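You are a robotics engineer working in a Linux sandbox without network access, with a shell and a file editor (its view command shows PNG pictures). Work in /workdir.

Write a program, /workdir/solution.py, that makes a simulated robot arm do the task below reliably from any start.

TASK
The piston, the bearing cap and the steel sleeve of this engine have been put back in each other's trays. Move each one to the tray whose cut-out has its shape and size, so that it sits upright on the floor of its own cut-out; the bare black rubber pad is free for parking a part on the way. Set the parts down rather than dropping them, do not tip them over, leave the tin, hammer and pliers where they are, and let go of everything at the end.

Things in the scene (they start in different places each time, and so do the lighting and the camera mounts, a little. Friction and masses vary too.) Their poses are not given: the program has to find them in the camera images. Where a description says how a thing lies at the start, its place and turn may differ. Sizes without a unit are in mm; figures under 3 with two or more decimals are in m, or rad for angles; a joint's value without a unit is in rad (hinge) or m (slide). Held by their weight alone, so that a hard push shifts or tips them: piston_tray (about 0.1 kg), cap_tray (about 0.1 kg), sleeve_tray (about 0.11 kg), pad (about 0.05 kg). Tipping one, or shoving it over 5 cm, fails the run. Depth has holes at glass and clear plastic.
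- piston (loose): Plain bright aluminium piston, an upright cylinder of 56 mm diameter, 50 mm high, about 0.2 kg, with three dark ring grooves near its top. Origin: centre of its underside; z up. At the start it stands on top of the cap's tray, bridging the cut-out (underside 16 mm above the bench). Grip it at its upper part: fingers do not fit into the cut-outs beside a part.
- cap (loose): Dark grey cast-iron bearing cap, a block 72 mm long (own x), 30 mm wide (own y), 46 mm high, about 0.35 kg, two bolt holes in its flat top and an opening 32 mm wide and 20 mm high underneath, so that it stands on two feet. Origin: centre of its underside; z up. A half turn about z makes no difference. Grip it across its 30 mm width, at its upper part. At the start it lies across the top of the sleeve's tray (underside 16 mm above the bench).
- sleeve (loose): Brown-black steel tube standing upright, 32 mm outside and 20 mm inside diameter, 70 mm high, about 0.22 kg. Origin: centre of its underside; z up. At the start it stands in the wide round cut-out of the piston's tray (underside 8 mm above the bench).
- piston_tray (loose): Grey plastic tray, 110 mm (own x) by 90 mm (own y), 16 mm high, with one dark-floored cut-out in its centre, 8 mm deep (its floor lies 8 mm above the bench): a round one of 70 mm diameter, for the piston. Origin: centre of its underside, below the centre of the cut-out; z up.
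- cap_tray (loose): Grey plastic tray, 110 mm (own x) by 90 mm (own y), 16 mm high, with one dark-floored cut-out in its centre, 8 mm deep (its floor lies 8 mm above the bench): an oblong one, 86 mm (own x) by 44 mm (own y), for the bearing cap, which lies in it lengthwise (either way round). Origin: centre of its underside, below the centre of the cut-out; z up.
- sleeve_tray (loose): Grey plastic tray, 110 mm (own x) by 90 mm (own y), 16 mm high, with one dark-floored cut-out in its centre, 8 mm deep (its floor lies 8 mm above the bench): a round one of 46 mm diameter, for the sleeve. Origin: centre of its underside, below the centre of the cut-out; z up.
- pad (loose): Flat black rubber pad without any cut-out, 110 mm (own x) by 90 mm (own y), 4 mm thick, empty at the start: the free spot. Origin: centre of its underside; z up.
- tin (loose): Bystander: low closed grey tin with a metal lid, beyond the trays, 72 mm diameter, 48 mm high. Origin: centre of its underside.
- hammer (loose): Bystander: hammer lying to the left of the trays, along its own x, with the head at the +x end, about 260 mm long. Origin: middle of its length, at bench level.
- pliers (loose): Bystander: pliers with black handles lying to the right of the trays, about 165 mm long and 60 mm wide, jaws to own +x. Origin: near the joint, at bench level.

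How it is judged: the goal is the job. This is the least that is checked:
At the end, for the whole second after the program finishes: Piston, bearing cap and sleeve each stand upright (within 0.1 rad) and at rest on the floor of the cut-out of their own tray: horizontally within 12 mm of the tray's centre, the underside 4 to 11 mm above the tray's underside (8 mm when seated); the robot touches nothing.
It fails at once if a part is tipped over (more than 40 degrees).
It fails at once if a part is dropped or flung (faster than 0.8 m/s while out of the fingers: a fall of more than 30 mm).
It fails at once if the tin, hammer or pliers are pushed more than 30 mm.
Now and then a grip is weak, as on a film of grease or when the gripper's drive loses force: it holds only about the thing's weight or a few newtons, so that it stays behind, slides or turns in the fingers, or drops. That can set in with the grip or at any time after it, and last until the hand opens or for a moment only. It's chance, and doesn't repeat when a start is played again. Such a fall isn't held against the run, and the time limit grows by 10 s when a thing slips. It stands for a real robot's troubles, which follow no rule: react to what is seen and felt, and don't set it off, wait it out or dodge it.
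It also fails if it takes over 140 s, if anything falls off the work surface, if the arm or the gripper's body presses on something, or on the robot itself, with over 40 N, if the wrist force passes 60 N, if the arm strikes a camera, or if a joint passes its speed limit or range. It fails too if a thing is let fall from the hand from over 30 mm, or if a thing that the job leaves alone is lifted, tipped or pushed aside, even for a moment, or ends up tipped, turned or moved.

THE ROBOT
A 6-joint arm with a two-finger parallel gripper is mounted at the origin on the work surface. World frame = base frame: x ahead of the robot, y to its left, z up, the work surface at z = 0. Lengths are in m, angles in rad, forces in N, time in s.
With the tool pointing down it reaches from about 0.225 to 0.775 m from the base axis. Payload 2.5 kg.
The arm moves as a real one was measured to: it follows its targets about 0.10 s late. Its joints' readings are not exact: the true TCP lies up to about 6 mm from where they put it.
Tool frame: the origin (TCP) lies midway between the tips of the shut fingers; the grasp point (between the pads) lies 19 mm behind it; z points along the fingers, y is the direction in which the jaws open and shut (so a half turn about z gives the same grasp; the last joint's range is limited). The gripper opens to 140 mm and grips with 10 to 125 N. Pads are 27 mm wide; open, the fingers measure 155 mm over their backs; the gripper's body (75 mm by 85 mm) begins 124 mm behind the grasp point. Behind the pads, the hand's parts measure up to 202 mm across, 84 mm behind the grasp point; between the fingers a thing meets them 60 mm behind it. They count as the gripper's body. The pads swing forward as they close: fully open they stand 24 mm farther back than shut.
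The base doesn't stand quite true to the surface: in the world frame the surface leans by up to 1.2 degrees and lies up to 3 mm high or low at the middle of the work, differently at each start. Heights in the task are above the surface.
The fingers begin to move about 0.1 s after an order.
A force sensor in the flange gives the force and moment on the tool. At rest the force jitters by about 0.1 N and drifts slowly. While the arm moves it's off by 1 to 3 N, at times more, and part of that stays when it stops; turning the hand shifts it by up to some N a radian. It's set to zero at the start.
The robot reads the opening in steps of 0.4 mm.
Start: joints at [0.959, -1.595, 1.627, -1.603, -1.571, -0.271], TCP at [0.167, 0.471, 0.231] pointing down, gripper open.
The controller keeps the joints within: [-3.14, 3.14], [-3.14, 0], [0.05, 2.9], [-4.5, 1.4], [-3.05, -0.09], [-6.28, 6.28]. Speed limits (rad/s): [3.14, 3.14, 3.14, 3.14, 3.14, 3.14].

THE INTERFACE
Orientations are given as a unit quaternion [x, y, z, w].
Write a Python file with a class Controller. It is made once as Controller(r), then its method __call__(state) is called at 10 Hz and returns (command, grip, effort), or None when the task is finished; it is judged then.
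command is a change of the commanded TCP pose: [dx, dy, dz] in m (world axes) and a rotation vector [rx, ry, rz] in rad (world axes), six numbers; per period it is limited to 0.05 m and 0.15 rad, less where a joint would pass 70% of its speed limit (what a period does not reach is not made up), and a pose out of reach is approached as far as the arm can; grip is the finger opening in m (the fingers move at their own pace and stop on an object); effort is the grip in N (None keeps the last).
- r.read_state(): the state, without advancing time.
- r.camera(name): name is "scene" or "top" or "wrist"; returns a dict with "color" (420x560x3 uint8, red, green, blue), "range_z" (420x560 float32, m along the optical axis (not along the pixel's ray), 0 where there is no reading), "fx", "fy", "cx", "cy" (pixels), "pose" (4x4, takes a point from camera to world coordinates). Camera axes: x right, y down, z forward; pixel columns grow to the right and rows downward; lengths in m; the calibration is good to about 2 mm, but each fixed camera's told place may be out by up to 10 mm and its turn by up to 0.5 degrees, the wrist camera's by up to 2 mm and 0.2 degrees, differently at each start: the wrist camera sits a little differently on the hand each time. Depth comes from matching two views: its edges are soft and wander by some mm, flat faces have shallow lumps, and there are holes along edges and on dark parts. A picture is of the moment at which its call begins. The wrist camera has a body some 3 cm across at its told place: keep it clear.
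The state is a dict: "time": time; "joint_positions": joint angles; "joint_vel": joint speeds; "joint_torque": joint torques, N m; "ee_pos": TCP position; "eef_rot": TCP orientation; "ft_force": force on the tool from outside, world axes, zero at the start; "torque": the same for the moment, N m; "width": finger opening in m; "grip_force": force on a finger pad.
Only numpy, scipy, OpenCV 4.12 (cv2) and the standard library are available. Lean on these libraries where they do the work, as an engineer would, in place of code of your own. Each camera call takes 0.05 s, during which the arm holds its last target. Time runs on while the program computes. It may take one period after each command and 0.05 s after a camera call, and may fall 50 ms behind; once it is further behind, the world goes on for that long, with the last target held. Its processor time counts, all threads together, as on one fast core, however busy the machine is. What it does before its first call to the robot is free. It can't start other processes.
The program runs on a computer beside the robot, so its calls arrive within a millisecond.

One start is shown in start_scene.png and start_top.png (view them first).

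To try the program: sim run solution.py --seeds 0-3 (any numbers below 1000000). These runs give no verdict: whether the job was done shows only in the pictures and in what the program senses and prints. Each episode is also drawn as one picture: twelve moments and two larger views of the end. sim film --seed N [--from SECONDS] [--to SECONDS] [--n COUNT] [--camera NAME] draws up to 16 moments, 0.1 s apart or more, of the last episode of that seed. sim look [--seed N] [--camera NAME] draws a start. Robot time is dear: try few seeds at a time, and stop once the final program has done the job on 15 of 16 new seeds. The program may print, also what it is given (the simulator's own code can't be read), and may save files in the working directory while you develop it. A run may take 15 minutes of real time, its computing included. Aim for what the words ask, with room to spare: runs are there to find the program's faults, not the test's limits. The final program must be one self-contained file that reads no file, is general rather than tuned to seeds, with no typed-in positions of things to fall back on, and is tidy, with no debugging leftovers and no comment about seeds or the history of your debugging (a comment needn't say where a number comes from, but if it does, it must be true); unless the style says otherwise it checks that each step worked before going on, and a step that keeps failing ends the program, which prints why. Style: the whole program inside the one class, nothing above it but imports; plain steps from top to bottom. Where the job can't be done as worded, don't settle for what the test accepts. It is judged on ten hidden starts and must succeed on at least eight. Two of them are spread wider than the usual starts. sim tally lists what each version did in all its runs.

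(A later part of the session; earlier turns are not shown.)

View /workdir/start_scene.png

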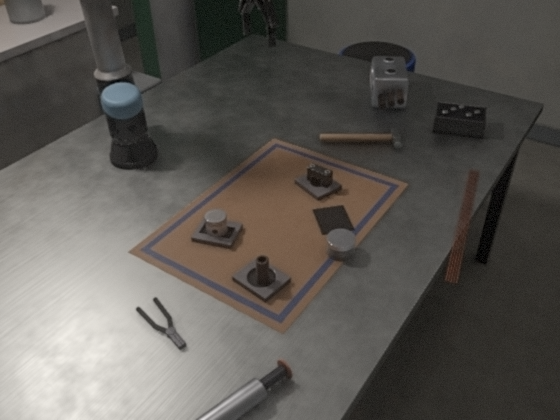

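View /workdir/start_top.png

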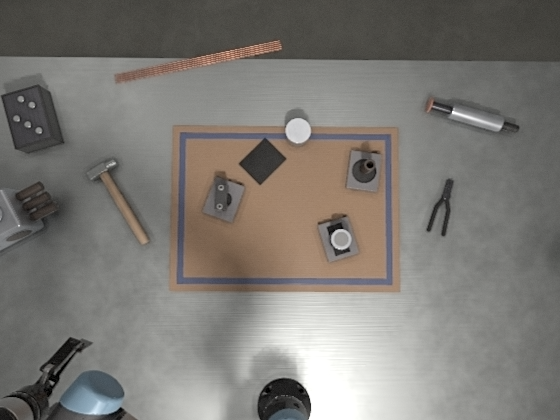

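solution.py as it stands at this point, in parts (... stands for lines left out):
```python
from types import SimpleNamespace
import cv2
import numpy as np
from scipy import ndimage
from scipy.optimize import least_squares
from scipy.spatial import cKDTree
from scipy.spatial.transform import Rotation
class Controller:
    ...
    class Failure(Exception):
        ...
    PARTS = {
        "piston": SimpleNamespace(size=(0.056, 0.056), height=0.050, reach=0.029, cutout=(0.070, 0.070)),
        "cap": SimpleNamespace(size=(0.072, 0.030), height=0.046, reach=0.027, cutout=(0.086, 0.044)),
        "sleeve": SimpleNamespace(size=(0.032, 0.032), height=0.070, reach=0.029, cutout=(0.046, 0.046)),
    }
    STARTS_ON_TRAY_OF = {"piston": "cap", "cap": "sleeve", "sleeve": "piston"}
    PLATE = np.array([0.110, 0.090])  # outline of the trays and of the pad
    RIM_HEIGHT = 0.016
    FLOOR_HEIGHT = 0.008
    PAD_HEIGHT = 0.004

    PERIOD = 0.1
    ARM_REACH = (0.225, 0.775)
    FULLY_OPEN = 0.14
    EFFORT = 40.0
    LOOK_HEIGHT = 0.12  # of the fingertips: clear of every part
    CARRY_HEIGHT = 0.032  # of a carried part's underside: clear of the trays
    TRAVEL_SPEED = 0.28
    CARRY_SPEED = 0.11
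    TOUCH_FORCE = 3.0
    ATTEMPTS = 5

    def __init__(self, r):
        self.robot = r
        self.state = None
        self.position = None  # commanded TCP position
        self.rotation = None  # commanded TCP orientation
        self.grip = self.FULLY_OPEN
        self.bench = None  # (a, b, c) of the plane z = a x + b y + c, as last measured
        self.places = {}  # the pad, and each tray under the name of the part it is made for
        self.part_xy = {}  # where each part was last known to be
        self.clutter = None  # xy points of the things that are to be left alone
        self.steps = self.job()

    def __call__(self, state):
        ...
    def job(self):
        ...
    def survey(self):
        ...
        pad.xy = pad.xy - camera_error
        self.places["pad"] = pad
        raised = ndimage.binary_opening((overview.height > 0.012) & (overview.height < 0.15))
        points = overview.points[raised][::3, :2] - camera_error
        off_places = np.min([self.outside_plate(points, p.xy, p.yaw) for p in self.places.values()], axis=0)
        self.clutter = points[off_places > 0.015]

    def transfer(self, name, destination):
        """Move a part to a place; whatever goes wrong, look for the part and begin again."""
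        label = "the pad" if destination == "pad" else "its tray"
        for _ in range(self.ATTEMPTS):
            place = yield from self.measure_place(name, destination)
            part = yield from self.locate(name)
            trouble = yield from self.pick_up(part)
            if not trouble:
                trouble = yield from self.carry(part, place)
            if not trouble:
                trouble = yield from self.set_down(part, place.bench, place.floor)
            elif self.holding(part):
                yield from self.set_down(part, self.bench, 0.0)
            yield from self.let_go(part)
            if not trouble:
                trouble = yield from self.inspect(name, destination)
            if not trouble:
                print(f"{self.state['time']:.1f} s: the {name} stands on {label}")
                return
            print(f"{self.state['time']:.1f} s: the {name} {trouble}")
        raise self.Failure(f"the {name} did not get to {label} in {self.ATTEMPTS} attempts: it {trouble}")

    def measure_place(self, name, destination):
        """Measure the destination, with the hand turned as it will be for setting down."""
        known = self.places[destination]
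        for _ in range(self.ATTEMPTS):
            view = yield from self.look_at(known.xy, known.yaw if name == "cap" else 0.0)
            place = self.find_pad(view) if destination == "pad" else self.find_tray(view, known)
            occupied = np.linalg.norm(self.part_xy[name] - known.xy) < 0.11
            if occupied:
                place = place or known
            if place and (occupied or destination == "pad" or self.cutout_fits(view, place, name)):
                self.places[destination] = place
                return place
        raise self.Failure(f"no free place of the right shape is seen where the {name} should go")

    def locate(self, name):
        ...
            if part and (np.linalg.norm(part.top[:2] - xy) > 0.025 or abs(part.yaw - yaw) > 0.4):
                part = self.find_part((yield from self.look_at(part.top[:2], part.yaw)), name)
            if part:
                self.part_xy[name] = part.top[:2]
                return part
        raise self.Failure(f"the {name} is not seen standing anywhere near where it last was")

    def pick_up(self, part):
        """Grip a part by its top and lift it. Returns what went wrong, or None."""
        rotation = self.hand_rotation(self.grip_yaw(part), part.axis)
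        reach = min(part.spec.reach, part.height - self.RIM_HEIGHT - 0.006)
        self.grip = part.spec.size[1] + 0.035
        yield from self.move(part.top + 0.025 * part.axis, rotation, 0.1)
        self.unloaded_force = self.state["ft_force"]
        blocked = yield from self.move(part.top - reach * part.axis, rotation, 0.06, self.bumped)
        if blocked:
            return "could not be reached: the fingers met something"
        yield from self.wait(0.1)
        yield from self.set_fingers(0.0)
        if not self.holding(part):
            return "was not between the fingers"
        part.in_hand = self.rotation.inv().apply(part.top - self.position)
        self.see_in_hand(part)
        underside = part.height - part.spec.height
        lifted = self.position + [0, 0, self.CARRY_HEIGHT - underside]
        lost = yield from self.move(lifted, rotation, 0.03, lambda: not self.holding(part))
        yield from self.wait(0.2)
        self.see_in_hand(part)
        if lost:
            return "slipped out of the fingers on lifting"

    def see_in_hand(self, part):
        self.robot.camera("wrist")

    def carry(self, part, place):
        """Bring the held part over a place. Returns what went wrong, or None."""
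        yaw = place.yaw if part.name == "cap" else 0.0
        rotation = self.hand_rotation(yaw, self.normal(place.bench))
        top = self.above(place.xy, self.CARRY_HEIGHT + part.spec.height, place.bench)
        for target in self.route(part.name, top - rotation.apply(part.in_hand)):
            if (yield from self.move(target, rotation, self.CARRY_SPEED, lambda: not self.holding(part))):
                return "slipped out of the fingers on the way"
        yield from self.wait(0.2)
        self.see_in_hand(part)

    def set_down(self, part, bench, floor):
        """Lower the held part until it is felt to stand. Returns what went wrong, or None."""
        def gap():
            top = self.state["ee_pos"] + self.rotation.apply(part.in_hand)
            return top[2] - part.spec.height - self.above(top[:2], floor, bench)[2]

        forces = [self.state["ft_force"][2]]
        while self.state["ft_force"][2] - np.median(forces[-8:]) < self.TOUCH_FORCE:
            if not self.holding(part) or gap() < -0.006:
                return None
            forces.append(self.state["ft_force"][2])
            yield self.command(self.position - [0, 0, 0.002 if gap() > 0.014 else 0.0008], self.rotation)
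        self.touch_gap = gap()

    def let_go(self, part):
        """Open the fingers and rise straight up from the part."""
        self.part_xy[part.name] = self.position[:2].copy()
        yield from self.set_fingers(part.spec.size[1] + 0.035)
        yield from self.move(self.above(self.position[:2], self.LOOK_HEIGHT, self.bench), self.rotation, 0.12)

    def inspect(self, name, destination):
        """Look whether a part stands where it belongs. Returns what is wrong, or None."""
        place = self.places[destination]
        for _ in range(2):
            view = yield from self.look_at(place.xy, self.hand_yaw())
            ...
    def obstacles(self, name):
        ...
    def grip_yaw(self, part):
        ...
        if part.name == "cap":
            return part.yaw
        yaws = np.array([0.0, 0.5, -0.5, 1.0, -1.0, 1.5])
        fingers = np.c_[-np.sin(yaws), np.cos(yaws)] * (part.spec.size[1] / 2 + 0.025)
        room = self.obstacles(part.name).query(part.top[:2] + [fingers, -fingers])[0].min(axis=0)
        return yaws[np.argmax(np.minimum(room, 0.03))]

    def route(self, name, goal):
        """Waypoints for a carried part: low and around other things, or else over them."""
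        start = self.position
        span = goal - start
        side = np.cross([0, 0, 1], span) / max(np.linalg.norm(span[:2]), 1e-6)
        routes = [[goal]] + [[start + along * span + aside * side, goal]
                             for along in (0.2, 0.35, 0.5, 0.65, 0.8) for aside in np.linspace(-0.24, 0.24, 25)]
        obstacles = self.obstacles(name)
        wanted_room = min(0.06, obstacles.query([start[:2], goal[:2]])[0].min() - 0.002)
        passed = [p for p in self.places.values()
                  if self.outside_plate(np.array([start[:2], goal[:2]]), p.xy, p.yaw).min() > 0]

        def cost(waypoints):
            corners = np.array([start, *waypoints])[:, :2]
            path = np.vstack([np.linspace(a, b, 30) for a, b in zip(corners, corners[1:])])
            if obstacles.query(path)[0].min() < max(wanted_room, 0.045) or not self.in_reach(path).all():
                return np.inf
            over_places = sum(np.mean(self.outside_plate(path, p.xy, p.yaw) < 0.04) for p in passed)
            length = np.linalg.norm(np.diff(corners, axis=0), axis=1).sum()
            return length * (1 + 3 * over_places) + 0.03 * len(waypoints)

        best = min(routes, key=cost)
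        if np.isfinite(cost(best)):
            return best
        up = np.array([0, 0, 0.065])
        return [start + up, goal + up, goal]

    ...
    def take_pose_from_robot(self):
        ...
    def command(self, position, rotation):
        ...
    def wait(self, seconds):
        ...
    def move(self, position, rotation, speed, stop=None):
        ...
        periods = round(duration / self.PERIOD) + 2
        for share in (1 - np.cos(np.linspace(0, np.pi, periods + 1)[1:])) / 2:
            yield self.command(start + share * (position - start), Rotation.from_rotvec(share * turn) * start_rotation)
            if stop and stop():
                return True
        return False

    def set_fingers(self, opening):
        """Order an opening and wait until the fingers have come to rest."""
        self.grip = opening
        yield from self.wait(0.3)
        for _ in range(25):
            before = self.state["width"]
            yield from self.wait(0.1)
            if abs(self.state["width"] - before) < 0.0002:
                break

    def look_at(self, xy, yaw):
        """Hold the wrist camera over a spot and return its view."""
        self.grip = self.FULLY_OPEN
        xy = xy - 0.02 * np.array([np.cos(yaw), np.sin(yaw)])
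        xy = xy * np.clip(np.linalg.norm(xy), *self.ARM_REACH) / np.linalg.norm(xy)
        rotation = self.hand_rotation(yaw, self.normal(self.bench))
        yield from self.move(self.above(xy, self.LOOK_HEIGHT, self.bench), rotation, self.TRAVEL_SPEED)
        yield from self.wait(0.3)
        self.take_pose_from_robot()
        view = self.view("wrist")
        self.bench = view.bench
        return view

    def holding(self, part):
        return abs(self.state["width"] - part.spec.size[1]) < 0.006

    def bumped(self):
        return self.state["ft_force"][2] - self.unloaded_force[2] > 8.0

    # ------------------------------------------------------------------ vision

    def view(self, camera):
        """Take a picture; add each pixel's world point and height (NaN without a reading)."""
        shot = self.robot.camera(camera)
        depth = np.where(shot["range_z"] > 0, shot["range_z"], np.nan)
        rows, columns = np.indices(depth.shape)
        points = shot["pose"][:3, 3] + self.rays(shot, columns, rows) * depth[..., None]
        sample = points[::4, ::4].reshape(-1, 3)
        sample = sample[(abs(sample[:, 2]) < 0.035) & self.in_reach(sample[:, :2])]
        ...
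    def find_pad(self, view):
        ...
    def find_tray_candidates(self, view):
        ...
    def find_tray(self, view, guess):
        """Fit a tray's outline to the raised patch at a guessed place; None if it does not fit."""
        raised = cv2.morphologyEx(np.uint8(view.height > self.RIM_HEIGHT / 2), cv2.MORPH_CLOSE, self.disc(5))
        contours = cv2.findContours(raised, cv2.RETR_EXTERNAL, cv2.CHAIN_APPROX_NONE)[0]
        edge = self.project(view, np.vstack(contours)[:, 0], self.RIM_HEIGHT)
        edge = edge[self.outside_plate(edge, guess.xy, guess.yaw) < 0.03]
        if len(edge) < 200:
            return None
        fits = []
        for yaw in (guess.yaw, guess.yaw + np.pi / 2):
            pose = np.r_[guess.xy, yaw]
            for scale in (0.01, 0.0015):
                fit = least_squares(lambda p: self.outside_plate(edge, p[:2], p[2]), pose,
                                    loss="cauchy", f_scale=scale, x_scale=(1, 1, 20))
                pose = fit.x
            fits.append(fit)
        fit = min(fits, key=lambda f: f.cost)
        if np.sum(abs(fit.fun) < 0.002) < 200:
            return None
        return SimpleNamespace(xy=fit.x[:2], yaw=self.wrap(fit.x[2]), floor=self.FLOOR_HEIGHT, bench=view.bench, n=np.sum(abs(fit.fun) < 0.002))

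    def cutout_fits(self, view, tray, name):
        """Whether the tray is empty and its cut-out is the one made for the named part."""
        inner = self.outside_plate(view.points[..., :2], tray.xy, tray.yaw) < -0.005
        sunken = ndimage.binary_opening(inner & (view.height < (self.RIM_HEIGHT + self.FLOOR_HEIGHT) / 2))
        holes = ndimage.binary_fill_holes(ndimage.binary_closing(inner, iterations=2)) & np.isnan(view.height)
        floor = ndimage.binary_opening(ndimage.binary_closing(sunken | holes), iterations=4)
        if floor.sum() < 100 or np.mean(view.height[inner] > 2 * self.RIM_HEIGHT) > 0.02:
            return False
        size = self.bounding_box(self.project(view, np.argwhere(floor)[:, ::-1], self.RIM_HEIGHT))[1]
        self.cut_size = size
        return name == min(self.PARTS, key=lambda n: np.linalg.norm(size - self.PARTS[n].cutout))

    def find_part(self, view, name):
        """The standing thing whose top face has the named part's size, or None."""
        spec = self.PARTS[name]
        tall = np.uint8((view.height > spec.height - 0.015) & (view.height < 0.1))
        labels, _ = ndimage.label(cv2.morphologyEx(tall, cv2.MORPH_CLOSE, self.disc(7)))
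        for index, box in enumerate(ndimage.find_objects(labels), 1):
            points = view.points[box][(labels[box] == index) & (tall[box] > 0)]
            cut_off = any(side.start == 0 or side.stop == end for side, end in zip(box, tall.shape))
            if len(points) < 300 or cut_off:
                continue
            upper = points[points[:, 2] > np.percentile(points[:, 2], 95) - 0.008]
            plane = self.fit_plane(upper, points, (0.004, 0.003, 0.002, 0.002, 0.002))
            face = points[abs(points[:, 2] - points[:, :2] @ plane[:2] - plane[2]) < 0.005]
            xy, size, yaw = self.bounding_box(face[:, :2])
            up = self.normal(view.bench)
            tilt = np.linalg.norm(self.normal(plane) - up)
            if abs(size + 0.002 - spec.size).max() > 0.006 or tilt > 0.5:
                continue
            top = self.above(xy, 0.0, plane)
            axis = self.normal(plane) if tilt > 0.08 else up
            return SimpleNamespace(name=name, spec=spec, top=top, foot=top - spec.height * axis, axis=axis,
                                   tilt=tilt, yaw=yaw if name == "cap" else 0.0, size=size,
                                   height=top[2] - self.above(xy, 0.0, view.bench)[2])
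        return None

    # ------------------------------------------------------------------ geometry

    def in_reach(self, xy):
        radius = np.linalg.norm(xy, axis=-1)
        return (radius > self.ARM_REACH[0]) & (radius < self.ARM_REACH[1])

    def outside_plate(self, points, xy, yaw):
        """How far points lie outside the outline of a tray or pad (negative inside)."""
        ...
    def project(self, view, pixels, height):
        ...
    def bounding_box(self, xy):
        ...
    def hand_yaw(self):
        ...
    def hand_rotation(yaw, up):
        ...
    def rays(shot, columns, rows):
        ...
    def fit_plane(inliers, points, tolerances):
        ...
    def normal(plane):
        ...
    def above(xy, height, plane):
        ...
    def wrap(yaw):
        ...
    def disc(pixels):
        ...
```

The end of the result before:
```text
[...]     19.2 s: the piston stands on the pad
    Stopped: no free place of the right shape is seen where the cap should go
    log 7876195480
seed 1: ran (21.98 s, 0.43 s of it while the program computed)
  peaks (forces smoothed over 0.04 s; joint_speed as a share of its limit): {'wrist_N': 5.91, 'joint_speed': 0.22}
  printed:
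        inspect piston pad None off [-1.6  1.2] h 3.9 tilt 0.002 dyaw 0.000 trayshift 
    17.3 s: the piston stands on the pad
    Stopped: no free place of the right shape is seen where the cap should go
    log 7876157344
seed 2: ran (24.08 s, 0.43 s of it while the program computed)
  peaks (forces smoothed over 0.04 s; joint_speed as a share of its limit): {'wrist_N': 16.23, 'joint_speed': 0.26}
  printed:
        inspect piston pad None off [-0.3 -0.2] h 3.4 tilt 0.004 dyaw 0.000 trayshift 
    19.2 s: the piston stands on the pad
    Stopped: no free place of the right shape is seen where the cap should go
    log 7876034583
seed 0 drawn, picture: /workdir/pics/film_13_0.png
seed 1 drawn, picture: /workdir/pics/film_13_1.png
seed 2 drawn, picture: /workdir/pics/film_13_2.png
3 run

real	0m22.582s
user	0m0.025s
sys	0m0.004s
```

```bash
cd /workdir; cat > lg.py <<'E'
import pickle,sys,numpy as np
np.set_printoptions(precision=1,suppress=True)
log,sh=pickle.load(open('d/r%s.pkl'%sys.argv[1],'rb'))
for w,s,p,g in log:
    if float(sys.argv[2])<=s['time']<=float(sys.argv[3]): print('%.2f'%s['time'],'/'.join(w[2:-1]),s['ee_pos']*1e3,'F',s['ft_force'],'w %.1f gf %.1f'%(s['width']*1e3,s['grip_force']))
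E
cat > sh.py <<'E'
import pickle,sys,numpy as np,cv2
log,sh=pickle.load(open('d/r%s.pkl'%sys.argv[1],'rb'));T=[]
for n,w,s,c in sh:
    if n=='wrist' and float(sys.argv[2])<=s['time']<=float(sys.argv[3]):
        z=c['range_z'];im=cv2.applyColorMap(np.clip((z-.15)/.22*255,0,255).astype('u1'),cv2.COLORMAP_TURBO);im[z==0]=0
        a=np.vstack([c['color'][100:380,146:426,::-1],im[100:380,146:426]]).copy();cv2.putText(a,'%.1f %s'%(s['time'],w[2] if len(w)>2 else ''),(3,15),0,.5,(0,255,255));T.append(a)
T=T[::max(1,-(-len(T)//12))]
while len(T)%6:T.append(T[0]*0)
cv2.imwrite('o.png',np.vstack([np.hstack(T[i:i+6]) for i in range(0,len(T),6)]))
E
python3 lg.py 7876195480 9 18.5; python3 sh.py 7876195480 8 22.5
```

View /workdir/o.png

```text
9.03 pick_up/move [524.4 216.8 114.6] F [ 6.2 -7.3  0.8] w 93.0 gf 0.0
9.12 pick_up/move [529.2 216.8 106.9] F [ 6.7 -6.9  0.9] w 91.1 gf 0.0
9.22 pick_up/move [533.8 216.7  99.4] F [ 6.2 -7.2 -0.4] w 91.1 gf 0.0
9.32 pick_up/move [537.  216.6  94.2] F [ 7.  -6.7 -0.1] w 91.1 gf 0.0
9.43 pick_up/move [538.3 216.6  91.8] F [ 6.5 -7.   0.2] w 91.1 gf 0.0
9.53 pick_up/move [538.6 216.7  90.1] F [ 6.8 -7.   0.2] w 91.1 gf 0.0
9.62 pick_up/move [538.7 216.8  86.7] F [ 7.4 -6.9  0.9] w 91.1 gf 0.0
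9.72 pick_up/move [538.6 216.9  81.6] F [ 6.7 -7.1  0.1] w 91.1 gf 0.0
9.82 pick_up/move [538.5 217.   75.1] F [ 7.2 -6.9  0.4] w 91.1 gf 0.0
9.93 pick_up/move [538.4 217.1  67.8] F [ 6.9 -6.8  0.2] w 91.1 gf 0.0
10.03 pick_up/move [538.3 217.2  60.2] F [ 6.5 -6.  -0.8] w 91.1 gf 0.0
10.12 pick_up/move [538.2 217.3  53. ] F [ 7.2 -6.3 -0.2] w 91.1 gf 0.0
10.22 pick_up/move [538.2 217.4  46.8] F [ 6.1 -6.7  0.3] w 91.1 gf 0.0
10.32 pick_up/move [538.1 217.4  42. ] F [ 7.  -6.9  0.4] w 91.1 gf 0.0
10.43 pick_up/wait [538.  217.5  39. ] F [ 7.  -6.8  0.2] w 91.1 gf 0.0
10.53 pick_up/set_fingers/wait [538.  217.5  37.9] F [ 6.7 -6.8  0.1] w 91.1 gf 0.0
10.62 pick_up/set_fingers/wait [538.1 217.5  37.8] F [ 6.7 -6.8  0.4] w 91.1 gf 0.0
10.72 pick_up/set_fingers/wait [538.1 217.5  37.8] F [ 6.6 -7.   0. ] w 68.8 gf 0.0
10.82 pick_up/set_fingers/wait [538.4 217.6  38.1] F [ 7.2 -7.   2.8] w 52.9 gf 40.3
10.93 pick_up/move [538.4 217.6  38.1] F [ 6.9 -6.7  3.5] w 52.9 gf 40.2
11.07 pick_up/move [538.2 217.6  38.2] F [ 6.9 -6.7 -0.7] w 52.9 gf 40.1
11.18 pick_up/move [537.9 217.5  38.9] F [ 6.2 -7.  -2.7] w 52.9 gf 40.0
11.28 pick_up/move [537.9 217.5  41.2] F [ 6.1 -7.  -2.6] w 52.9 gf 40.0
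11.38 pick_up/move [537.9 217.5  44.4] F [ 6.6 -7.3 -2.7] w 52.9 gf 40.0
11.47 pick_up/move [538.  217.5  48. ] F [ 6.9 -7.  -3.6] w 52.9 gf 40.0
11.57 pick_up/move [538.  217.5  51.1] F [ 6.9 -6.9 -2.5] w 52.9 gf 40.0
11.68 pick_up/wait [538.  217.5  53.1] F [ 6.7 -7.4 -2.3] w 52.9 gf 40.0
11.78 pick_up/wait [538.  217.5  54. ] F [ 7.  -7.  -2.4] w 52.9 gf 40.0
11.88 carry/move [538.  217.5  54.1] F [ 6.9 -7.1 -2.8] w 52.9 gf 40.0
12.03 carry/move [537.9 217.2  54. ] F [ 7.  -7.1 -3. ] w 52.9 gf 40.0
12.12 carry/move [537.4 216.   54. ] F [ 7.3 -6.8 -2.5] w 52.9 gf 40.0
12.22 carry/move [536.3 213.   53.9] F [ 6.8 -6.1 -2.1] w 52.9 gf 40.0
12.32 carry/move [534.7 208.2  53.9] F [ 6.8 -5.7 -2.2] w 52.9 gf 40.0
12.43 carry/move [532.5 201.6  53.9] F [ 6.8 -5.8 -2.5] w 52.9 gf 40.0
12.53 carry/move [529.7 193.5  53.8] F [ 6.7 -5.5 -2.3] w 52.9 gf 40.0
12.62 carry/move [526.4 183.8  53.7] F [ 6.7 -6.2 -2.3] w 52.9 gf 40.0
12.72 carry/move [522.7 172.8  53.7] F [ 6.9 -6.5 -1.9] w 52.9 gf 40.0
12.82 carry/move [518.5 160.6  53.6] F [ 7.  -6.5 -2.2] w 52.9 gf 40.0
12.93 carry/move [514.  147.5  53.5] F [ 7.2 -7.  -2.5] w 52.9 gf 40.0
13.03 carry/move [509.2 133.5  53.3] F [ 7.1 -7.4 -2.2] w 52.9 gf 40.0
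13.12 carry/move [504.3 119.   53.2] F [ 6.6 -6.6 -1.4] w 52.9 gf 40.0
13.22 carry/move [499.2 104.2  53.1] F [ 6.7 -6.8 -2.1] w 52.9 gf 40.0
13.32 carry/move [494.1  89.4  52.9] F [ 7.3 -7.1 -2.3] w 52.9 gf 40.0
13.43 carry/move [489.   74.6  52.8] F [ 7.2 -5.8 -1.6] w 52.9 gf 40.0
13.53 carry/move [484.1  60.3  52.7] F [ 6.5 -5.9 -2.4] w 52.9 gf 40.0
13.62 carry/move [479.4  46.5  52.5] F [ 6.4 -6.8 -2.9] w 52.9 gf 40.0
13.72 carry/move [474.9  33.6  52.4] F [ 6.2 -6.3 -2.4] w 52.9 gf 40.0
13.82 carry/move [470.8  21.7  52.3] F [ 6.1 -6.8 -2.4] w 52.9 gf 40.0
13.93 carry/move [467.1  10.9  52.2] F [ 6.5 -7.4 -2. ] w 52.9 gf 40.0
14.03 carry/move [463.9   1.6  52.1] F [ 6.3 -6.9 -2.3] w 52.9 gf 40.0
14.12 carry/move [461.3  -6.2  52.1] F [ 6.9 -6.4 -2.1] w 52.9 gf 40.0
14.22 carry/move [459.1 -12.3  52. ] F [ 6.9 -6.2 -2.2] w 52.9 gf 40.0
14.32 carry/move [457.6 -16.7  51.9] F [ 6.9 -6.6 -2.4] w 52.9 gf 40.0
14.43 carry/wait [456.7 -19.3  51.9] F [ 6.8 -6.9 -2.4] w 52.9 gf 40.0
14.53 carry/wait [456.4 -20.3  51.9] F [ 6.8 -6.7 -1.9] w 52.9 gf 40.0
14.62 set_down [456.3 -20.4  51.9] F [ 6.9 -6.9 -2.4] w 52.9 gf 40.0
14.78 set_down [456.4 -20.4  51.4] F [ 7.1 -6.7 -1.7] w 52.9 gf 40.0
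14.88 set_down [456.3 -20.4  49.7] F [ 6.9 -7.1 -2.2] w 52.9 gf 40.0
14.97 set_down [456.3 -20.4  47.7] F [ 6.6 -6.6 -1.9] w 52.9 gf 40.0
15.07 set_down [456.3 -20.4  45.7] F [ 6.6 -6.9 -1.4] w 52.9 gf 40.0
15.18 set_down [456.3 -20.4  43.7] F [ 6.5 -6.8 -1.5] w 52.9 gf 40.0
15.28 set_down [456.3 -20.4  41.7] F [ 6.9 -7.1 -1.8] w 52.9 gf 40.0
15.38 set_down [456.3 -20.4  39.7] F [ 6.9 -7.3 -1.8] w 52.9 gf 40.0
15.47 set_down [456.3 -20.4  37.7] F [ 6.6 -7.1 -1.9] w 52.9 gf 40.0
15.57 set_down [456.3 -20.4  36. ] F [ 6.7 -7.4 -1.7] w 52.9 gf 40.0
15.68 set_down [456.3 -20.4  35. ] F [ 7.4 -7.  -1.8] w 52.9 gf 40.0
15.78 set_down [456.3 -20.4  34.2] F [ 7.  -6.7 -2.1] w 52.9 gf 40.0
15.88 set_down [456.3 -20.4  33.4] F [ 6.8 -6.8 -1.7] w 52.9 gf 40.0
15.97 set_down [456.3 -20.4  32.6] F [ 6.6 -6.3 -1.8] w 52.9 gf 40.0
16.07 set_down [456.3 -20.4  31.8] F [ 6.8 -6.8 -1.6] w 52.9 gf 40.0
16.18 set_down [456.3 -20.4  31. ] F [ 6.7 -6.8 -1.7] w 52.9 gf 40.0
16.27 set_down [456.3 -20.4  30.2] F [ 6.8 -6.9 -1.6] w 52.9 gf 40.0
16.38 set_down [456.3 -20.4  29.4] F [ 6.3 -7.2 -1.8] w 52.9 gf 40.0
16.48 set_down [456.3 -20.4  28.6] F [ 6.8 -6.7 -1.8] w 52.9 gf 40.0
16.57 set_down [456.3 -20.4  27.8] F [ 6.8 -6.9 -1.9] w 52.9 gf 40.0
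16.68 set_down [456.3 -20.4  27. ] F [ 6.7 -6.7 -1.7] w 52.9 gf 40.0
16.77 set_down [456.3 -20.4  26.2] F [ 6.6 -6.8 -1.9] w 52.9 gf 40.0
16.88 set_down [456.3 -20.4  25.4] F [ 7.  -6.8 -1.7] w 52.9 gf 40.0
16.98 set_down [456.3 -20.4  24.6] F [ 6.7 -7.2 -1.8] w 52.9 gf 40.0
17.07 let_go/set_fingers/wait [456.3 -20.4  23.9] F [ 4.9 -5.6  6.5] w 52.9 gf 40.6
17.18 let_go/set_fingers/wait [456.5 -20.4  23.8] F [-1.1 -4.2 17.2] w 52.9 gf 41.4
17.27 let_go/set_fingers/wait [456.5 -20.4  23.3] F [ 6.8 -6.9  0.4] w 75.2 gf 0.0
17.38 let_go/set_fingers/wait [456.5 -20.5  23.3] F [ 6.9 -7.1  0.3] w 90.7 gf 0.0
17.48 let_go/set_fingers/wait [456.4 -20.5  23.3] F [ 6.8 -6.8  0.4] w 91.1 gf 0.0
17.57 let_go/move [456.5 -20.5  23.3] F [ 6.6 -7.2  0.4] w 91.1 gf 0.0
17.68 let_go/move [456.4 -20.4  23.8] F [ 6.5 -6.9 -0.2] w 91.1 gf 0.0
17.77 let_go/move [456.3 -20.4  26.9] F [ 6.6 -6.6 -1. ] w 91.1 gf 0.0
17.88 let_go/move [456.3 -20.4  34. ] F [ 7.1 -6.6 -1.6] w 91.1 gf 0.0
17.98 let_go/move [456.4 -20.4  44.7] F [ 6.2 -6.4 -0.4] w 91.1 gf 0.0
18.07 let_go/move [456.5 -20.5  57.9] F [ 6.8 -6.2 -0.6] w 91.1 gf 0.0
18.18 let_go/move [456.6 -20.5  72.4] F [ 6.6 -7.4 -1.3] w 91.1 gf 0.0
18.27 let_go/move [456.6 -20.5  86.8] F [ 7.  -7.1 -0.4] w 91.1 gf 0.0
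18.38 let_go/move [456.6 -20.5  99.6] F [ 7.2 -6.4  0.7] w 91.1 gf 0.0
18.48 let_go/move [456.7 -20.5 109.6] F [ 7.1 -6.8 -0.5] w 91.1 gf 0.0
```

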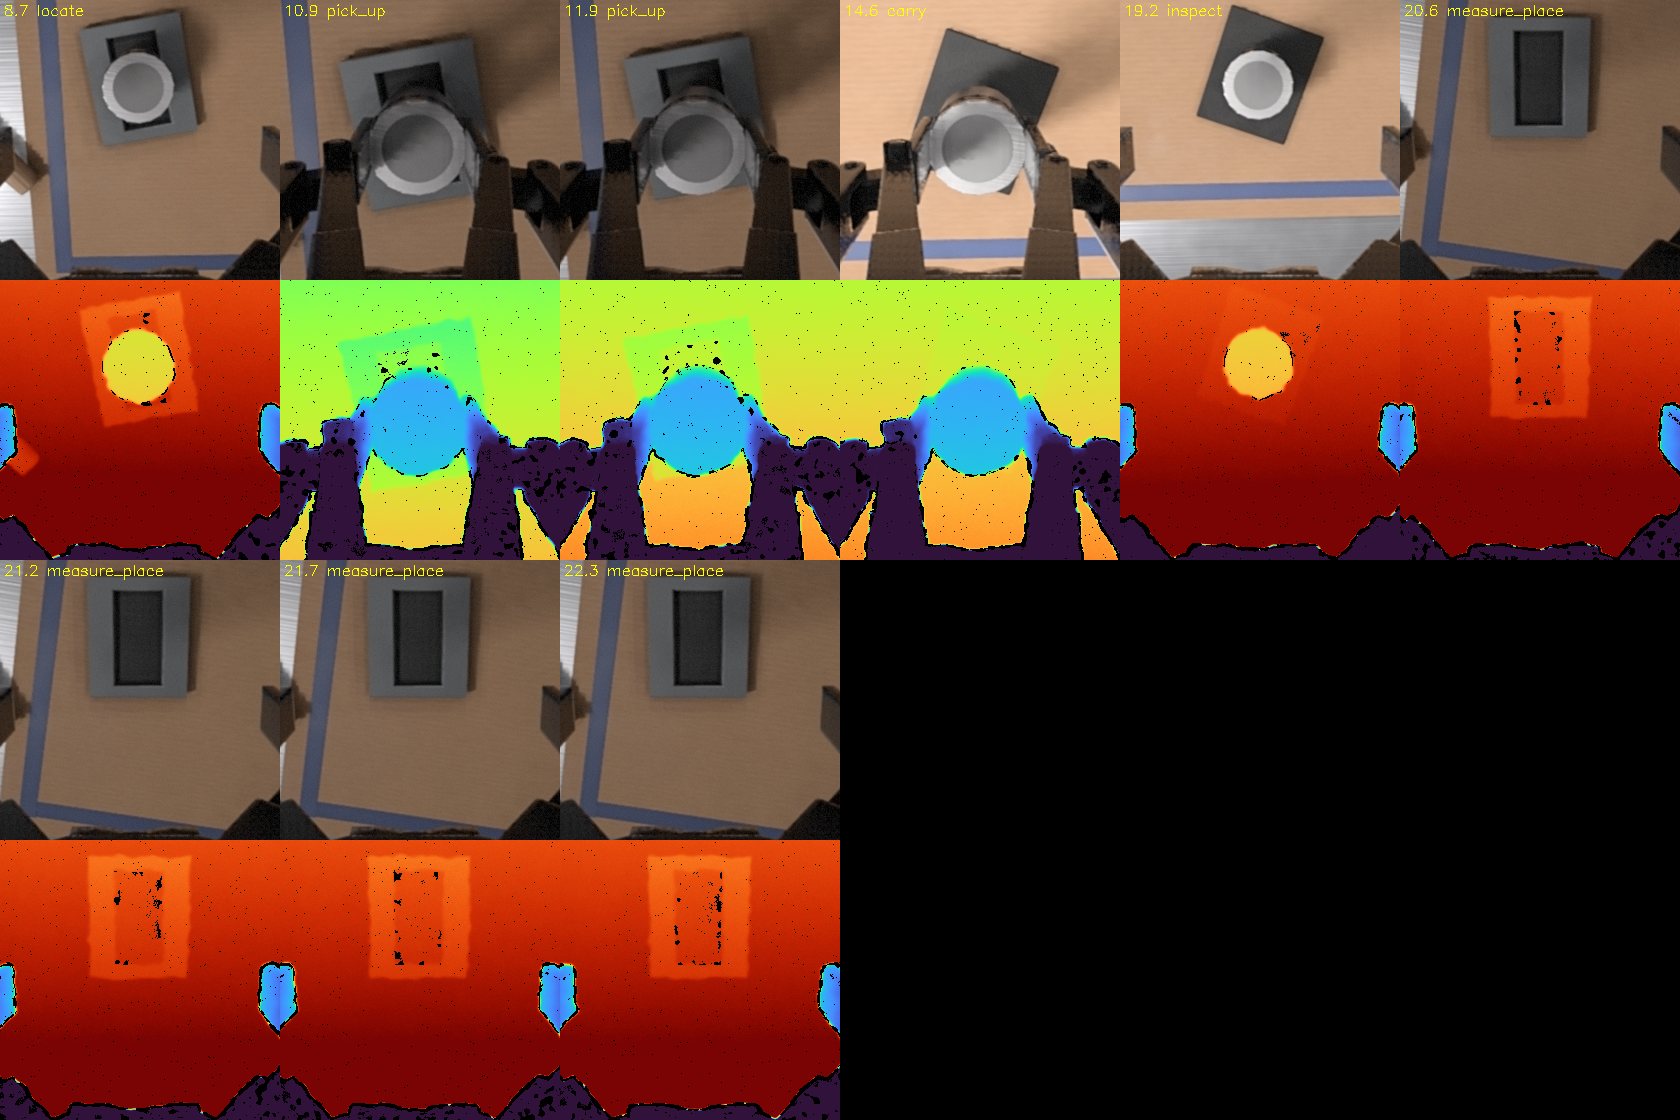

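```bash
cd /workdir; cat > ed.py <<'E'
import re
def load(): return open('solution.py').read()
def method(s,name,new):
    m=re.search(r'^    def %s\(.*?(?=^    (def |@|# -----))'%name,s,re.S|re.M); assert m,name
    return s[:m.start()]+(new.strip('\n')+'\n\n' if new else '')+s[m.end():]
def rep(s,a,b):
    assert s.count(a)==1,(s.count(a),a); return s.replace(a,b)
def save(s): open('solution.py','w').write(s); open('dev.py','w').write(s+open('wrap.txt').read())
E
python3 - <<'E'
from ed import *
s=load()
s=method(s,'transfer','''
    def transfer(self, name, destination):
        """Move a part to a place; whatever goes wrong, look for the part and begin again."""
        label = "the pad" if destination == "pad" else "its tray"
        for _ in range(self.ATTEMPTS):
            place = yield from self.measure_place(name, destination)
            part = yield from self.locate(name)
            trouble = yield from self.pick_up(part)
            if not trouble:
                trouble = yield from self.deliver(part, place)
            yield from self.let_go(part)
            if not trouble:
                trouble = yield from self.inspect(name, destination)
            if not trouble:
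                print(f"{self.state['time']:.1f} s: the {name} stands on {label}")
                return
            print(f"{self.state['time']:.1f} s: the {name} {trouble}")
        raise self.Failure(f"the {name} did not get to {label} in {self.ATTEMPTS} attempts: it {trouble}")
''')
s=method(s,'see_in_hand','')
s=method(s,'pick_up','''
    def pick_up(self, part):
        """Grip a part by its top and lift it. Returns what went wrong, or None."""
        rotation = self.hand_rotation(self.grip_yaw(part), part.axis)
        reach = min(part.spec.reach, part.height - self.RIM_HEIGHT - 0.006)
        self.grip = part.spec.size[1] + self.FINGER_ROOM
        yield from self.move(part.top + 0.025 * part.axis, rotation, 0.1)
        force_limit = self.state["ft_force"][2] + self.BUMP_FORCE
        if (yield from self.move(part.top - reach * part.axis, rotation, 0.05,
                                 stop=lambda: self.state["ft_force"][2] > force_limit)):
            return "could not be reached: the fingers met something"
        yield from self.set_fingers(part.spec.size[1] - 0.02)
        part.in_hand = self.rotation.inv().apply(part.top - self.position)
        if not (self.holding(part) and self.track(part)):
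            return "was not between the fingers"
        part.as_gripped = part.in_hand, part.pitch

        floor = part.height - part.spec.height
        if (yield from self.move(self.position + [0, 0, self.CARRY_HEIGHT - floor], rotation, 0.04,
                                 stop=lambda: self.slipping(part))):
            yield from self.set_down(part, self.bench, floor)
            return "slipped on being lifted"
        return None

    def deliver(self, part, place):
        """Stand the held part on a place, or on the nearest safe spot if that goes wrong.

        Returns what went wrong, or None.
        """
        trouble = None
        position, rotation = self.pose_over(part, place)
        for waypoint in self.route(part.name, position):
            if (yield from self.move(waypoint, rotation, self.CARRY_SPEED, stop=lambda: self.slipping(part))):
                trouble = "slipped on the way"
                break
        if not trouble or np.linalg.norm(self.position[:2] - place.xy) < 0.05:
            if (yield from self.stand_on(part, place)):
                return None
            trouble = "met something above the floor"
            yield from self.move(np.r_[self.position[:2], position[2]], self.rotation, 0.04)
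        yield from self.stand_on(part, self.safe_spot(part))
        return trouble
''')
s=method(s,'carry','''
    def stand_on(self, part, place):
        """Centre the held part over a place nearby and lower it. False if it was stopped too high."""
        if self.holding(part):
            yield from self.move(*self.pose_over(part, place), self.CARRY_SPEED, stop=lambda: not self.holding(part))
        return (yield from self.set_down(part, place.bench, place.floor))
''')
s=method(s,'set_down','''
    def set_down(self, part, bench, floor):
        """Lower the held part until it is felt to stand. False if that is well above the floor."""
        def gap():
            top = self.state["ee_pos"] + self.rotation.apply(part.in_hand)
            return top[2] - part.spec.height - self.above(top[:2], floor, bench)[2]

        forces = []
        while self.holding(part) and gap() > -0.004:
            forces.append(self.state["ft_force"][2])
            if len(forces) > 2 and forces[-1] - np.median(forces[-10:]) > self.TOUCH_FORCE:
                self.track(part)
                if gap() < self.RIM_HEIGHT + 0.003:
                    return gap() < 0.0045
            elif gap() > 0.012:
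                self.track(part)
            step = np.interp(gap(), (0.002, 0.004, 0.012, 0.02), (0.0005, 0.001, 0.001, 0.004))
            yield self.command(self.position - [0, 0, step], self.rotation)
        return True
''')
s=rep(s,"part.spec.size[1] + 0.035)","part.spec.size[1] + self.FINGER_ROOM)")
s=rep(s,"    TOUCH_FORCE = 3.0\n","    TOUCH_FORCE = 3.0\n    BUMP_FORCE = 8.0\n")
s=rep(s,"    EFFORT = 40.0\n","    FINGER_ROOM = 0.035  # how much wider than a part the fingers open around it\n    EFFORT = 40.0\n")
s=rep(s,"CARRY_SPEED = 0.11","CARRY_SPEED = 0.14")
s=rep(s,"    def route(",'''    def pose_over(self, part, place):
        """The hand's pose that holds the part upright over a place, however it sits in the fingers."""
        yaw = place.yaw if part.name == "cap" else 0.0
        pitch = part.pitch if abs(part.pitch) > 0.05 else 0.0
        rotation = self.hand_rotation(yaw, self.normal(place.bench)) * Rotation.from_rotvec([0, -pitch, 0])
        top = self.above(place.xy, self.CARRY_HEIGHT + part.spec.height, place.bench)
        return top - rotation.apply(part.in_hand), rotation

    def safe_spot(self, part):
        """The nearest spot where the held part can stand: bare bench, or where it came from."""
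        hand = self.position[:2]
        spots = hand + np.mgrid[-15:16, -15:16].reshape(2, -1).T * 0.01
        off_places = np.min([self.outside_plate(spots, p.xy, p.yaw) for p in self.places.values()], axis=0)
        free = ((off_places > part.spec.size[0] / 2 + 0.01) & self.in_reach(spots)
                & (self.obstacles(part.name).query(spots)[0] > 0.06))
        choices = [(xy, 0.0) for xy in spots[free]] + [(part.foot[:2], part.height - part.spec.height)]
        xy, floor = min(choices, key=lambda choice: np.linalg.norm(choice[0] - hand))
        return SimpleNamespace(xy=xy, yaw=self.hand_yaw(), floor=floor, bench=self.bench)

    def route(''')
s=method(s,'set_fingers','''
    def set_fingers(self, opening):
        """Bring the fingers gently to an opening, or onto whatever is between them."""
        steps = round(abs(opening - self.grip) / 0.008) + 1
        for self.grip in np.linspace(self.grip, opening, steps + 1)[1:]:
            yield from self.wait(self.PERIOD)
        yield from self.wait(0.2)
''')
s=method(s,'holding','''
    def holding(self, part):
        return abs(self.state["width"] - part.spec.size[1]) < 0.008

    def slipping(self, part):
        """Whether the part has left the fingers, or has slid or turned in them."""
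        if not (self.holding(part) and self.track(part)):
            return True
        in_hand, pitch = part.as_gripped
        return np.linalg.norm(part.in_hand - in_hand) > 0.005 or abs(part.pitch - pitch) > 0.15
''')
s=method(s,'bumped','')
s=rep(s,"""        self.bench = view.bench
        return view""","""        self.bench = view.bench
        hand = np.eye(4)
        hand[:3] = np.c_[self.rotation.as_matrix(), self.position]
        self.mount = np.linalg.solve(hand, view.shot["pose"])
        return view""")
s=rep(s,"        self.places = {}","        self.mount = None  # the wrist camera's pose in the tool frame\n        self.places = {}")
s=method(s,'cutout_fits','''
    def cutout_fits(self, view, tray, name):
        """Whether the tray is empty and its cut-out is the one made for the named part."""
        pixels = np.argwhere(np.ones_like(view.height))[:, ::-1]
        xy = self.project(view, pixels, self.RIM_HEIGHT).reshape(*view.height.shape, 2)
        inner = self.outside_plate(xy, tray.xy, tray.yaw) < -0.005
        rim = view.height > (self.RIM_HEIGHT + self.FLOOR_HEIGHT) / 2
        floor = cv2.morphologyEx(np.uint8(inner & ~rim), cv2.MORPH_OPEN, self.disc(15)) > 0
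        if not floor.any() or np.mean(view.height[inner] > 2 * self.RIM_HEIGHT) > 0.02:
            return False
        size = self.bounding_box(xy[floor])[1]
        return name == min(self.PARTS, key=lambda n: np.linalg.norm(size - self.PARTS[n].cutout))
''')
s=rep(s,"""            upper = points[points[:, 2] > np.percentile(points[:, 2], 95) - 0.008]
            plane = self.fit_plane(upper, points, (0.004, 0.003, 0.002, 0.002, 0.002))
            face = points[abs(points[:, 2] - points[:, :2] @ plane[:2] - plane[2]) < 0.005]
""","""            plane, face = self.top_face(points)
""")
s=rep(s,"    # ------------------------------------------------------------------ geometry\n",'''    def track(self, part):
        """Update where the held part's top lies in the tool frame. False if it is not seen."""
        for _ in range(2):
            shot = {**self.robot.camera("wrist"), "pose": self.mount}
            rows, columns = np.nonzero((shot["range_z"] > 0) & (shot["range_z"] < 0.26))
            x, y, z = (self.mount[:3, 3] + self.rays(shot, columns, rows) * shot["range_z"][rows, columns, None]).T
            between = ((abs(x) < part.spec.size[0] / 2 + 0.015) & (abs(y) < part.spec.size[1] / 4)
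                       & (z > -0.05) & (z < 0.005))
            if between.sum() > 100:
                plane, face = self.top_face(np.c_[x, y, -z][between])
                back, front = np.percentile(face[:, 0], (1, 99))
                if front - back > 0.7 * part.spec.size[0]:
                    part.in_hand = self.above(np.array([(back + front) / 2, 0]), 0.0, plane) * [1, 1, -1]
                    part.pitch = np.arctan(plane[0])
                    return True
        return False

    # ------------------------------------------------------------------ geometry

    def top_face(self, points):
        """The plane of the uppermost face among points, and the points that lie on it."""
        upper = points[points[:, 2] > np.percentile(points[:, 2], 95) - 0.008]
        plane = self.fit_plane(upper, points, (0.004, 0.003, 0.002, 0.002, 0.002))
        return plane, points[abs(points[:, 2] - points[:, :2] @ plane[:2] - plane[2]) < 0.005]
''')
s=rep(s,", n=np.sum(abs(fit.fun) < 0.002))",")")
w=open('wrap.txt').read()
w=rep(w,"    def find_part(","""    def track(s,p):
        o=super().track(p); s._tr.append((s.state['time'],p.name,o,p.in_hand,getattr(p,'pitch',0))); return o
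    def find_part(""").replace("s._log=[];","s._log=[]; s._tr=[];").replace("_p.dump((s._log,s._shots),open('d/r%s.pkl'%s._id,'wb'))","_p.dump((s._log,s._shots),open('d/r%s.pkl'%s._id,'wb')); _p.dump((s._log,s._tr),open('d/l%s.pkl'%s._id,'wb'))")
open('wrap.txt','w').write(w)
save(s)
E
cat > lg.py <<'E'
import pickle,sys,numpy as np
np.set_printoptions(precision=1,suppress=True)
log,tr=pickle.load(open('d/l%s.pkl'%sys.argv[1],'rb'));tr={t[0]:t for t in tr}
for w,s,p,g in log:
    t=tr.get(s['time'])
    if float(sys.argv[2])<=s['time']<=float(sys.argv[3]): print('%.2f'%s['time'],'/'.join(w[2:-1][-2:]),s['ee_pos']*1e3,'F',s['ft_force'],'w %.1f gf %.1f'%(s['width']*1e3,s['grip_force']),'%s %s %.2f'%(t[2],t[3]*1e3,t[4]) if t else '')
E
df -h . | tail -1; rm d/r*; time sim run dev.py --seeds 0-2
```

```text
/dev/vda        252G  1.9G   80G   3% /
seed 0: stopped at 71.83 s: the program stopped with an error, or used up its computing time (71.83 s, 0.43 s of it while the program computed)
  peaks (forces smoothed over 0.04 s; joint_speed as a share of its limit): {'wrist_N': 12.33, 'joint_speed': 0.31}
  printed:
    Traceback (most recent call last):
      File "/workdir/dev.py", line 613, in __call__
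        print('log',s._id); _p.dump((s._log,s._shots),open('d/r%s.pkl'%s._id,'wb')); _p.dump((s._log,s._tr),open('d/l%s.pkl'%s._id,'wb'))
                            ~~~~~~~^^^^^^^^^^^^^^^^^^^^^^^^^^^^^^^^^^^^^^^^^^^^^^^^
    OSError: [Errno 27] File too large
        inspect piston pad None off [-0.5  0.8] h 3.5 tilt 0.008 dyaw 0.000 trayshift 
    20.5 s: the piston stands on the pad
        inspect cap cap None off [-2.1 -0.5] h 7.4 tilt 0.003 dyaw -0.004 trayshift [ 0.3 -0.4]
    39.1 s: the cap stands on its tray
        inspect sleeve sleeve None off [-1.4  1.7] h 6.6 tilt 0.012 dyaw 0.000 trayshift [0.1 0.1]
    55.9 s: the sleeve stands on its tray
        inspect piston piston None off [-1.3  0.4] h 7.5 tilt 0.005 dyaw 0.000 trayshift [ 0.1 -0.3]
    71.8 s: the piston stands on its tray
    Done: each part was seen seated in its own tray.
    log 7975755968
seed 1: stopped at 64.88 s: the program stopped with an error, or used up its computing time (64.88 s, 0.42 s of it while the program computed)
  peaks (forces smoothed over 0.04 s; joint_speed as a share of its limit): {'wrist_N': 7.4, 'joint_speed': 0.25}
  printed:
    Traceback (most recent call last):
      File "/workdir/dev.py", line 613, in __call__
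        print('log',s._id); _p.dump((s._log,s._shots),open('d/r%s.pkl'%s._id,'wb')); _p.dump((s._log,s._tr),open('d/l%s.pkl'%s._id,'wb'))
                            ~~~~~~~^^^^^^^^^^^^^^^^^^^^^^^^^^^^^^^^^^^^^^^^^^^^^^^^
    OSError: [Errno 27] File too large
        inspect piston pad None off [-1.2  1.3] h 3.9 tilt 0.002 dyaw 0.000 trayshift 
    18.4 s: the piston stands on the pad
        inspect cap cap None off [-2.4  1.8] h 7.8 tilt 0.006 dyaw 0.023 trayshift [-0.   0.2]
    33.5 s: the cap stands on its tray
        inspect sleeve sleeve None off [-2.3  1.7] h 7.1 tilt 0.010 dyaw 0.000 trayshift [ 0.  -0.2]
    47.0 s: the sleeve stands on its tray
        inspect piston piston None off [-2.1  0.7] h 8.2 tilt 0.004 dyaw 0.000 trayshift [-0.2 -0.1]
    64.8 s: the piston stands on its tray
    Done: each part was seen seated in its own tray.
    log 7975848546
seed 2: stopped at 64.71 s: the program stopped with an error, or used up its computing time (64.71 s, 0.41 s of it while the program computed)
  peaks (forces smoothed over 0.04 s; joint_speed as a share of its limit): {'wrist_N': 16.94, 'joint_speed': 0.27}
  printed:
    Traceback (most recent call last):
      File "/workdir/dev.py", line 613, in __call__
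        print('log',s._id); _p.dump((s._log,s._shots),open('d/r%s.pkl'%s._id,'wb')); _p.dump((s._log,s._tr),open('d/l%s.pkl'%s._id,'wb'))
                            ~~~~~~~^^^^^^^^^^^^^^^^^^^^^^^^^^^^^^^^^^^^^^^^^^^^^^^^
    OSError: [Errno 27] File too large
        inspect piston pad None off [-1.1  0.1] h 3.4 tilt 0.000 dyaw 0.000 trayshift 
    20.5 s: the piston stands on the pad
        inspect cap cap None off [-1. -0.] h 7.3 tilt 0.004 dyaw 0.011 trayshift [-0.1  0. ]
    34.0 s: the cap stands on its tray
        inspect sleeve sleeve None off [-0.7 -0. ] h 6.1 tilt 0.008 dyaw 0.000 trayshift [-0.1 -0.1]
    49.4 s: the sleeve stands on its tray
        inspect piston piston None off [-1.  -0.2] h 7.5 tilt 0.004 dyaw 0.000 trayshift [ 0.2 -0. ]
    64.7 s: the piston stands on its tray
    Done: each part was seen seated in its own tray.
    log 7975674820
seed 0 drawn, picture: /workdir/pics/film_16_0.png
seed 1 drawn, picture: /workdir/pics/film_16_1.png
seed 2 drawn, picture: /workdir/pics/film_16_2.png
3 run

real	1m36.728s
user	0m0.024s
sys	0m0.004s
```

View /workdir/pics/film_16_0.png

```bash
cd /workdir; rm d/r*; python3 - <<'E'
from ed import *
w=open('wrap.txt').read()
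w=rep(w,"s._shots.append((n,s._where(),s.state,c))","s._shots.append((n,s._where(),s.state,{**c,'color':cv2.imencode('.jpg',c['color'])[1],'range_z':np.uint16(c['range_z']*1e4)}))")
w=rep(w,"_p.dump((s._log,s._shots),open('d/r%s.pkl'%s._id,'wb'))","[_p.dump(s._shots[i:i+20],open('d/r%s_%03d.pkl'%(s._id,i),'wb')) for i in range(0,len(s._shots),20)]")
open('wrap.txt','w').write(w);save(load())
t=open('sh.py').read()
t=t.replace("log,sh=pickle.load(open('d/r%s.pkl'%sys.argv[1],'rb'))","from shots import *\nsh=shots(sys.argv[1])");open('sh.py','w').write(t)
E
cat > shots.py <<'E'
import pickle,glob,cv2,numpy as np
def shots(i):
    o=[x for f in sorted(glob.glob('d/r%s_*'%i)) for x in pickle.load(open(f,'rb'))]
    for x in o: x[3]['color']=cv2.imdecode(x[3]['color'],1);x[3]['range_z']=np.float32(x[3]['range_z']/1e4)
    return o
E
time sim run dev.py --seeds 3-6
```

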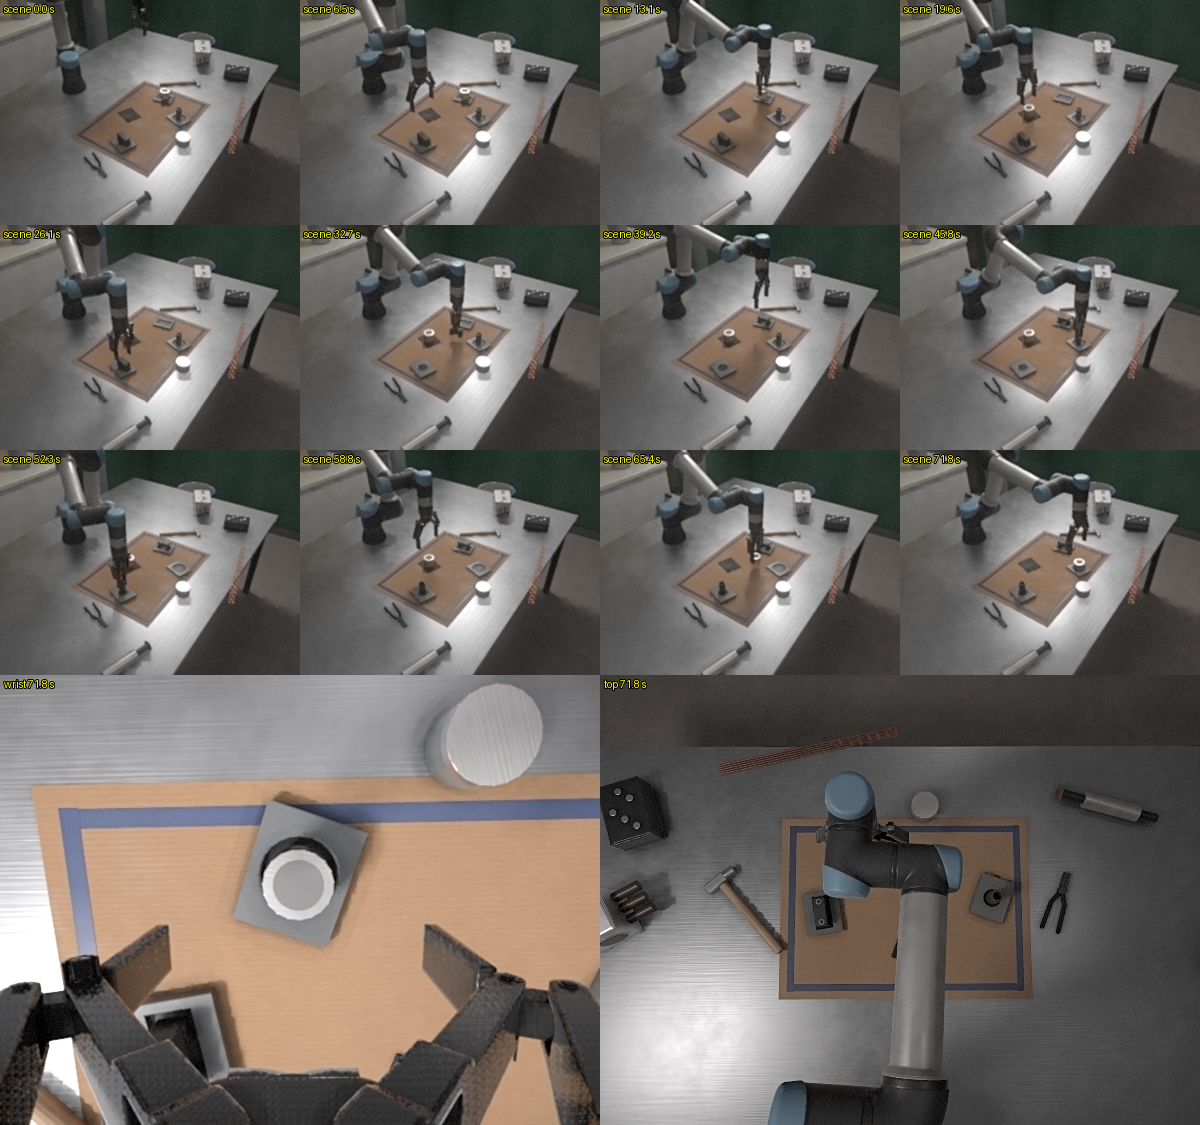

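```text
seed 3: ran (72.08 s, 0.43 s of it while the program computed)
  peaks (forces smoothed over 0.04 s; joint_speed as a share of its limit): {'wrist_N': 11.43, 'joint_speed': 0.26}
  printed:
        inspect piston pad None off [1.3 0.2] h 3.6 tilt 0.002 dyaw 0.000 trayshift 
    23.6 s: the piston stands on the pad
        inspect cap cap None off [-0.6  1.2] h 7.6 tilt 0.002 dyaw -0.008 trayshift [0.5 0.1]
    39.1 s: the cap stands on its tray
        inspect sleeve sleeve None off [0.5 1.1] h 6.6 tilt 0.010 dyaw 0.000 trayshift [-0.2 -0.2]
    56.2 s: the sleeve stands on its tray
        inspect piston piston None off [-1.1 -0.1] h 7.7 tilt 0.001 dyaw 0.000 trayshift [-0.1  0.1]
    70.7 s: the piston stands on its tray
    Done: each part was seen seated in its own tray.
    log 8136365856
seed 4: ran (69.28 s, 0.43 s of it while the program computed)
  peaks (forces smoothed over 0.04 s; joint_speed as a share of its limit): {'wrist_N': 8.06, 'joint_speed': 0.29}
  printed:
        inspect piston pad None off [-1.4 -0.6] h 3.6 tilt 0.003 dyaw 0.000 trayshift 
    22.4 s: the piston stands on the pad
        inspect cap cap None off [-2.8  0.3] h 7.5 tilt 0.008 dyaw 0.000 trayshift [ 0.2 -0.1]
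    35.9 s: the cap stands on its tray
        inspect sleeve sleeve None off [-1.3  0.3] h 6.4 tilt 0.006 dyaw 0.000 trayshift [ 0.2 -0.3]
    53.5 s: the sleeve stands on its tray
        inspect piston piston None off [-2.5 -0.6] h 7.7 tilt 0.005 dyaw 0.000 trayshift [-0.3  0. ]
    67.9 s: the piston stands on its tray
    Done: each part was seen seated in its own tray.
    log 8136518417
seed 5: ran (69.72 s, 0.52 s of it while the program computed)
  peaks (forces smoothed over 0.04 s; joint_speed as a share of its limit): {'wrist_N': 16.9, 'joint_speed': 0.33}
  printed:
        inspect piston pad None off [-0.6  1.3] h 3.5 tilt 0.004 dyaw 0.000 trayshift 
    25.5 s: the piston stands on the pad
        inspect cap cap None off [-3.1  0.1] h 7.4 tilt 0.003 dyaw -0.008 trayshift [0.1 0. ]
    40.0 s: the cap stands on its tray
        inspect sleeve sleeve None off [-0.   0.6] h 6.3 tilt 0.013 dyaw 0.000 trayshift [ 0.2 -0. ]
    54.4 s: the sleeve stands on its tray
        inspect piston piston None off [-0.6 -0.3] h 7.3 tilt 0.004 dyaw 0.000 trayshift [-0.1 -0.1]
    68.3 s: the piston stands on its tray
    Done: each part was seen seated in its own tray.
    log 8136369736
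seed 6: ran (77.73 s, 0.43 s of it while the program computed)
  peaks (forces smoothed over 0.04 s; joint_speed as a share of its limit): {'wrist_N': 9.06, 'joint_speed': 0.3}
  printed:
        inspect piston pad None off [-2.4 -1.3] h 3.6 tilt 0.005 dyaw 0.000 trayshift 
    21.3 s: the piston stands on the pad
        inspect cap cap None off [-2.8 -0.1] h 7.3 tilt 0.007 dyaw 0.012 trayshift [-0.2  0.2]
    35.2 s: the cap stands on its tray
    44.7 s: the sleeve slipped on being lifted
        inspect sleeve sleeve None off [-1.1  0.3] h 6.5 tilt 0.018 dyaw 0.000 trayshift [ 0.  -0.4]
    58.3 s: the sleeve stands on its tray
        inspect piston piston None off [-2.   0.1] h 7.7 tilt 0.007 dyaw 0.000 trayshift [0.1 0.1]
    76.4 s: the piston stands on its tray
    Done: each part was seen seated in its own tray.
    log 8136367503
seed 3 drawn, picture: /workdir/pics/film_20_3.png
seed 4 drawn, picture: /workdir/pics/film_20_4.png
seed 5 drawn, picture: /workdir/pics/film_20_5.png
seed 6 drawn, picture: /workdir/pics/film_20_6.png
4 run

real	1m47.637s
user	0m0.021s
sys	0m0.007s
```

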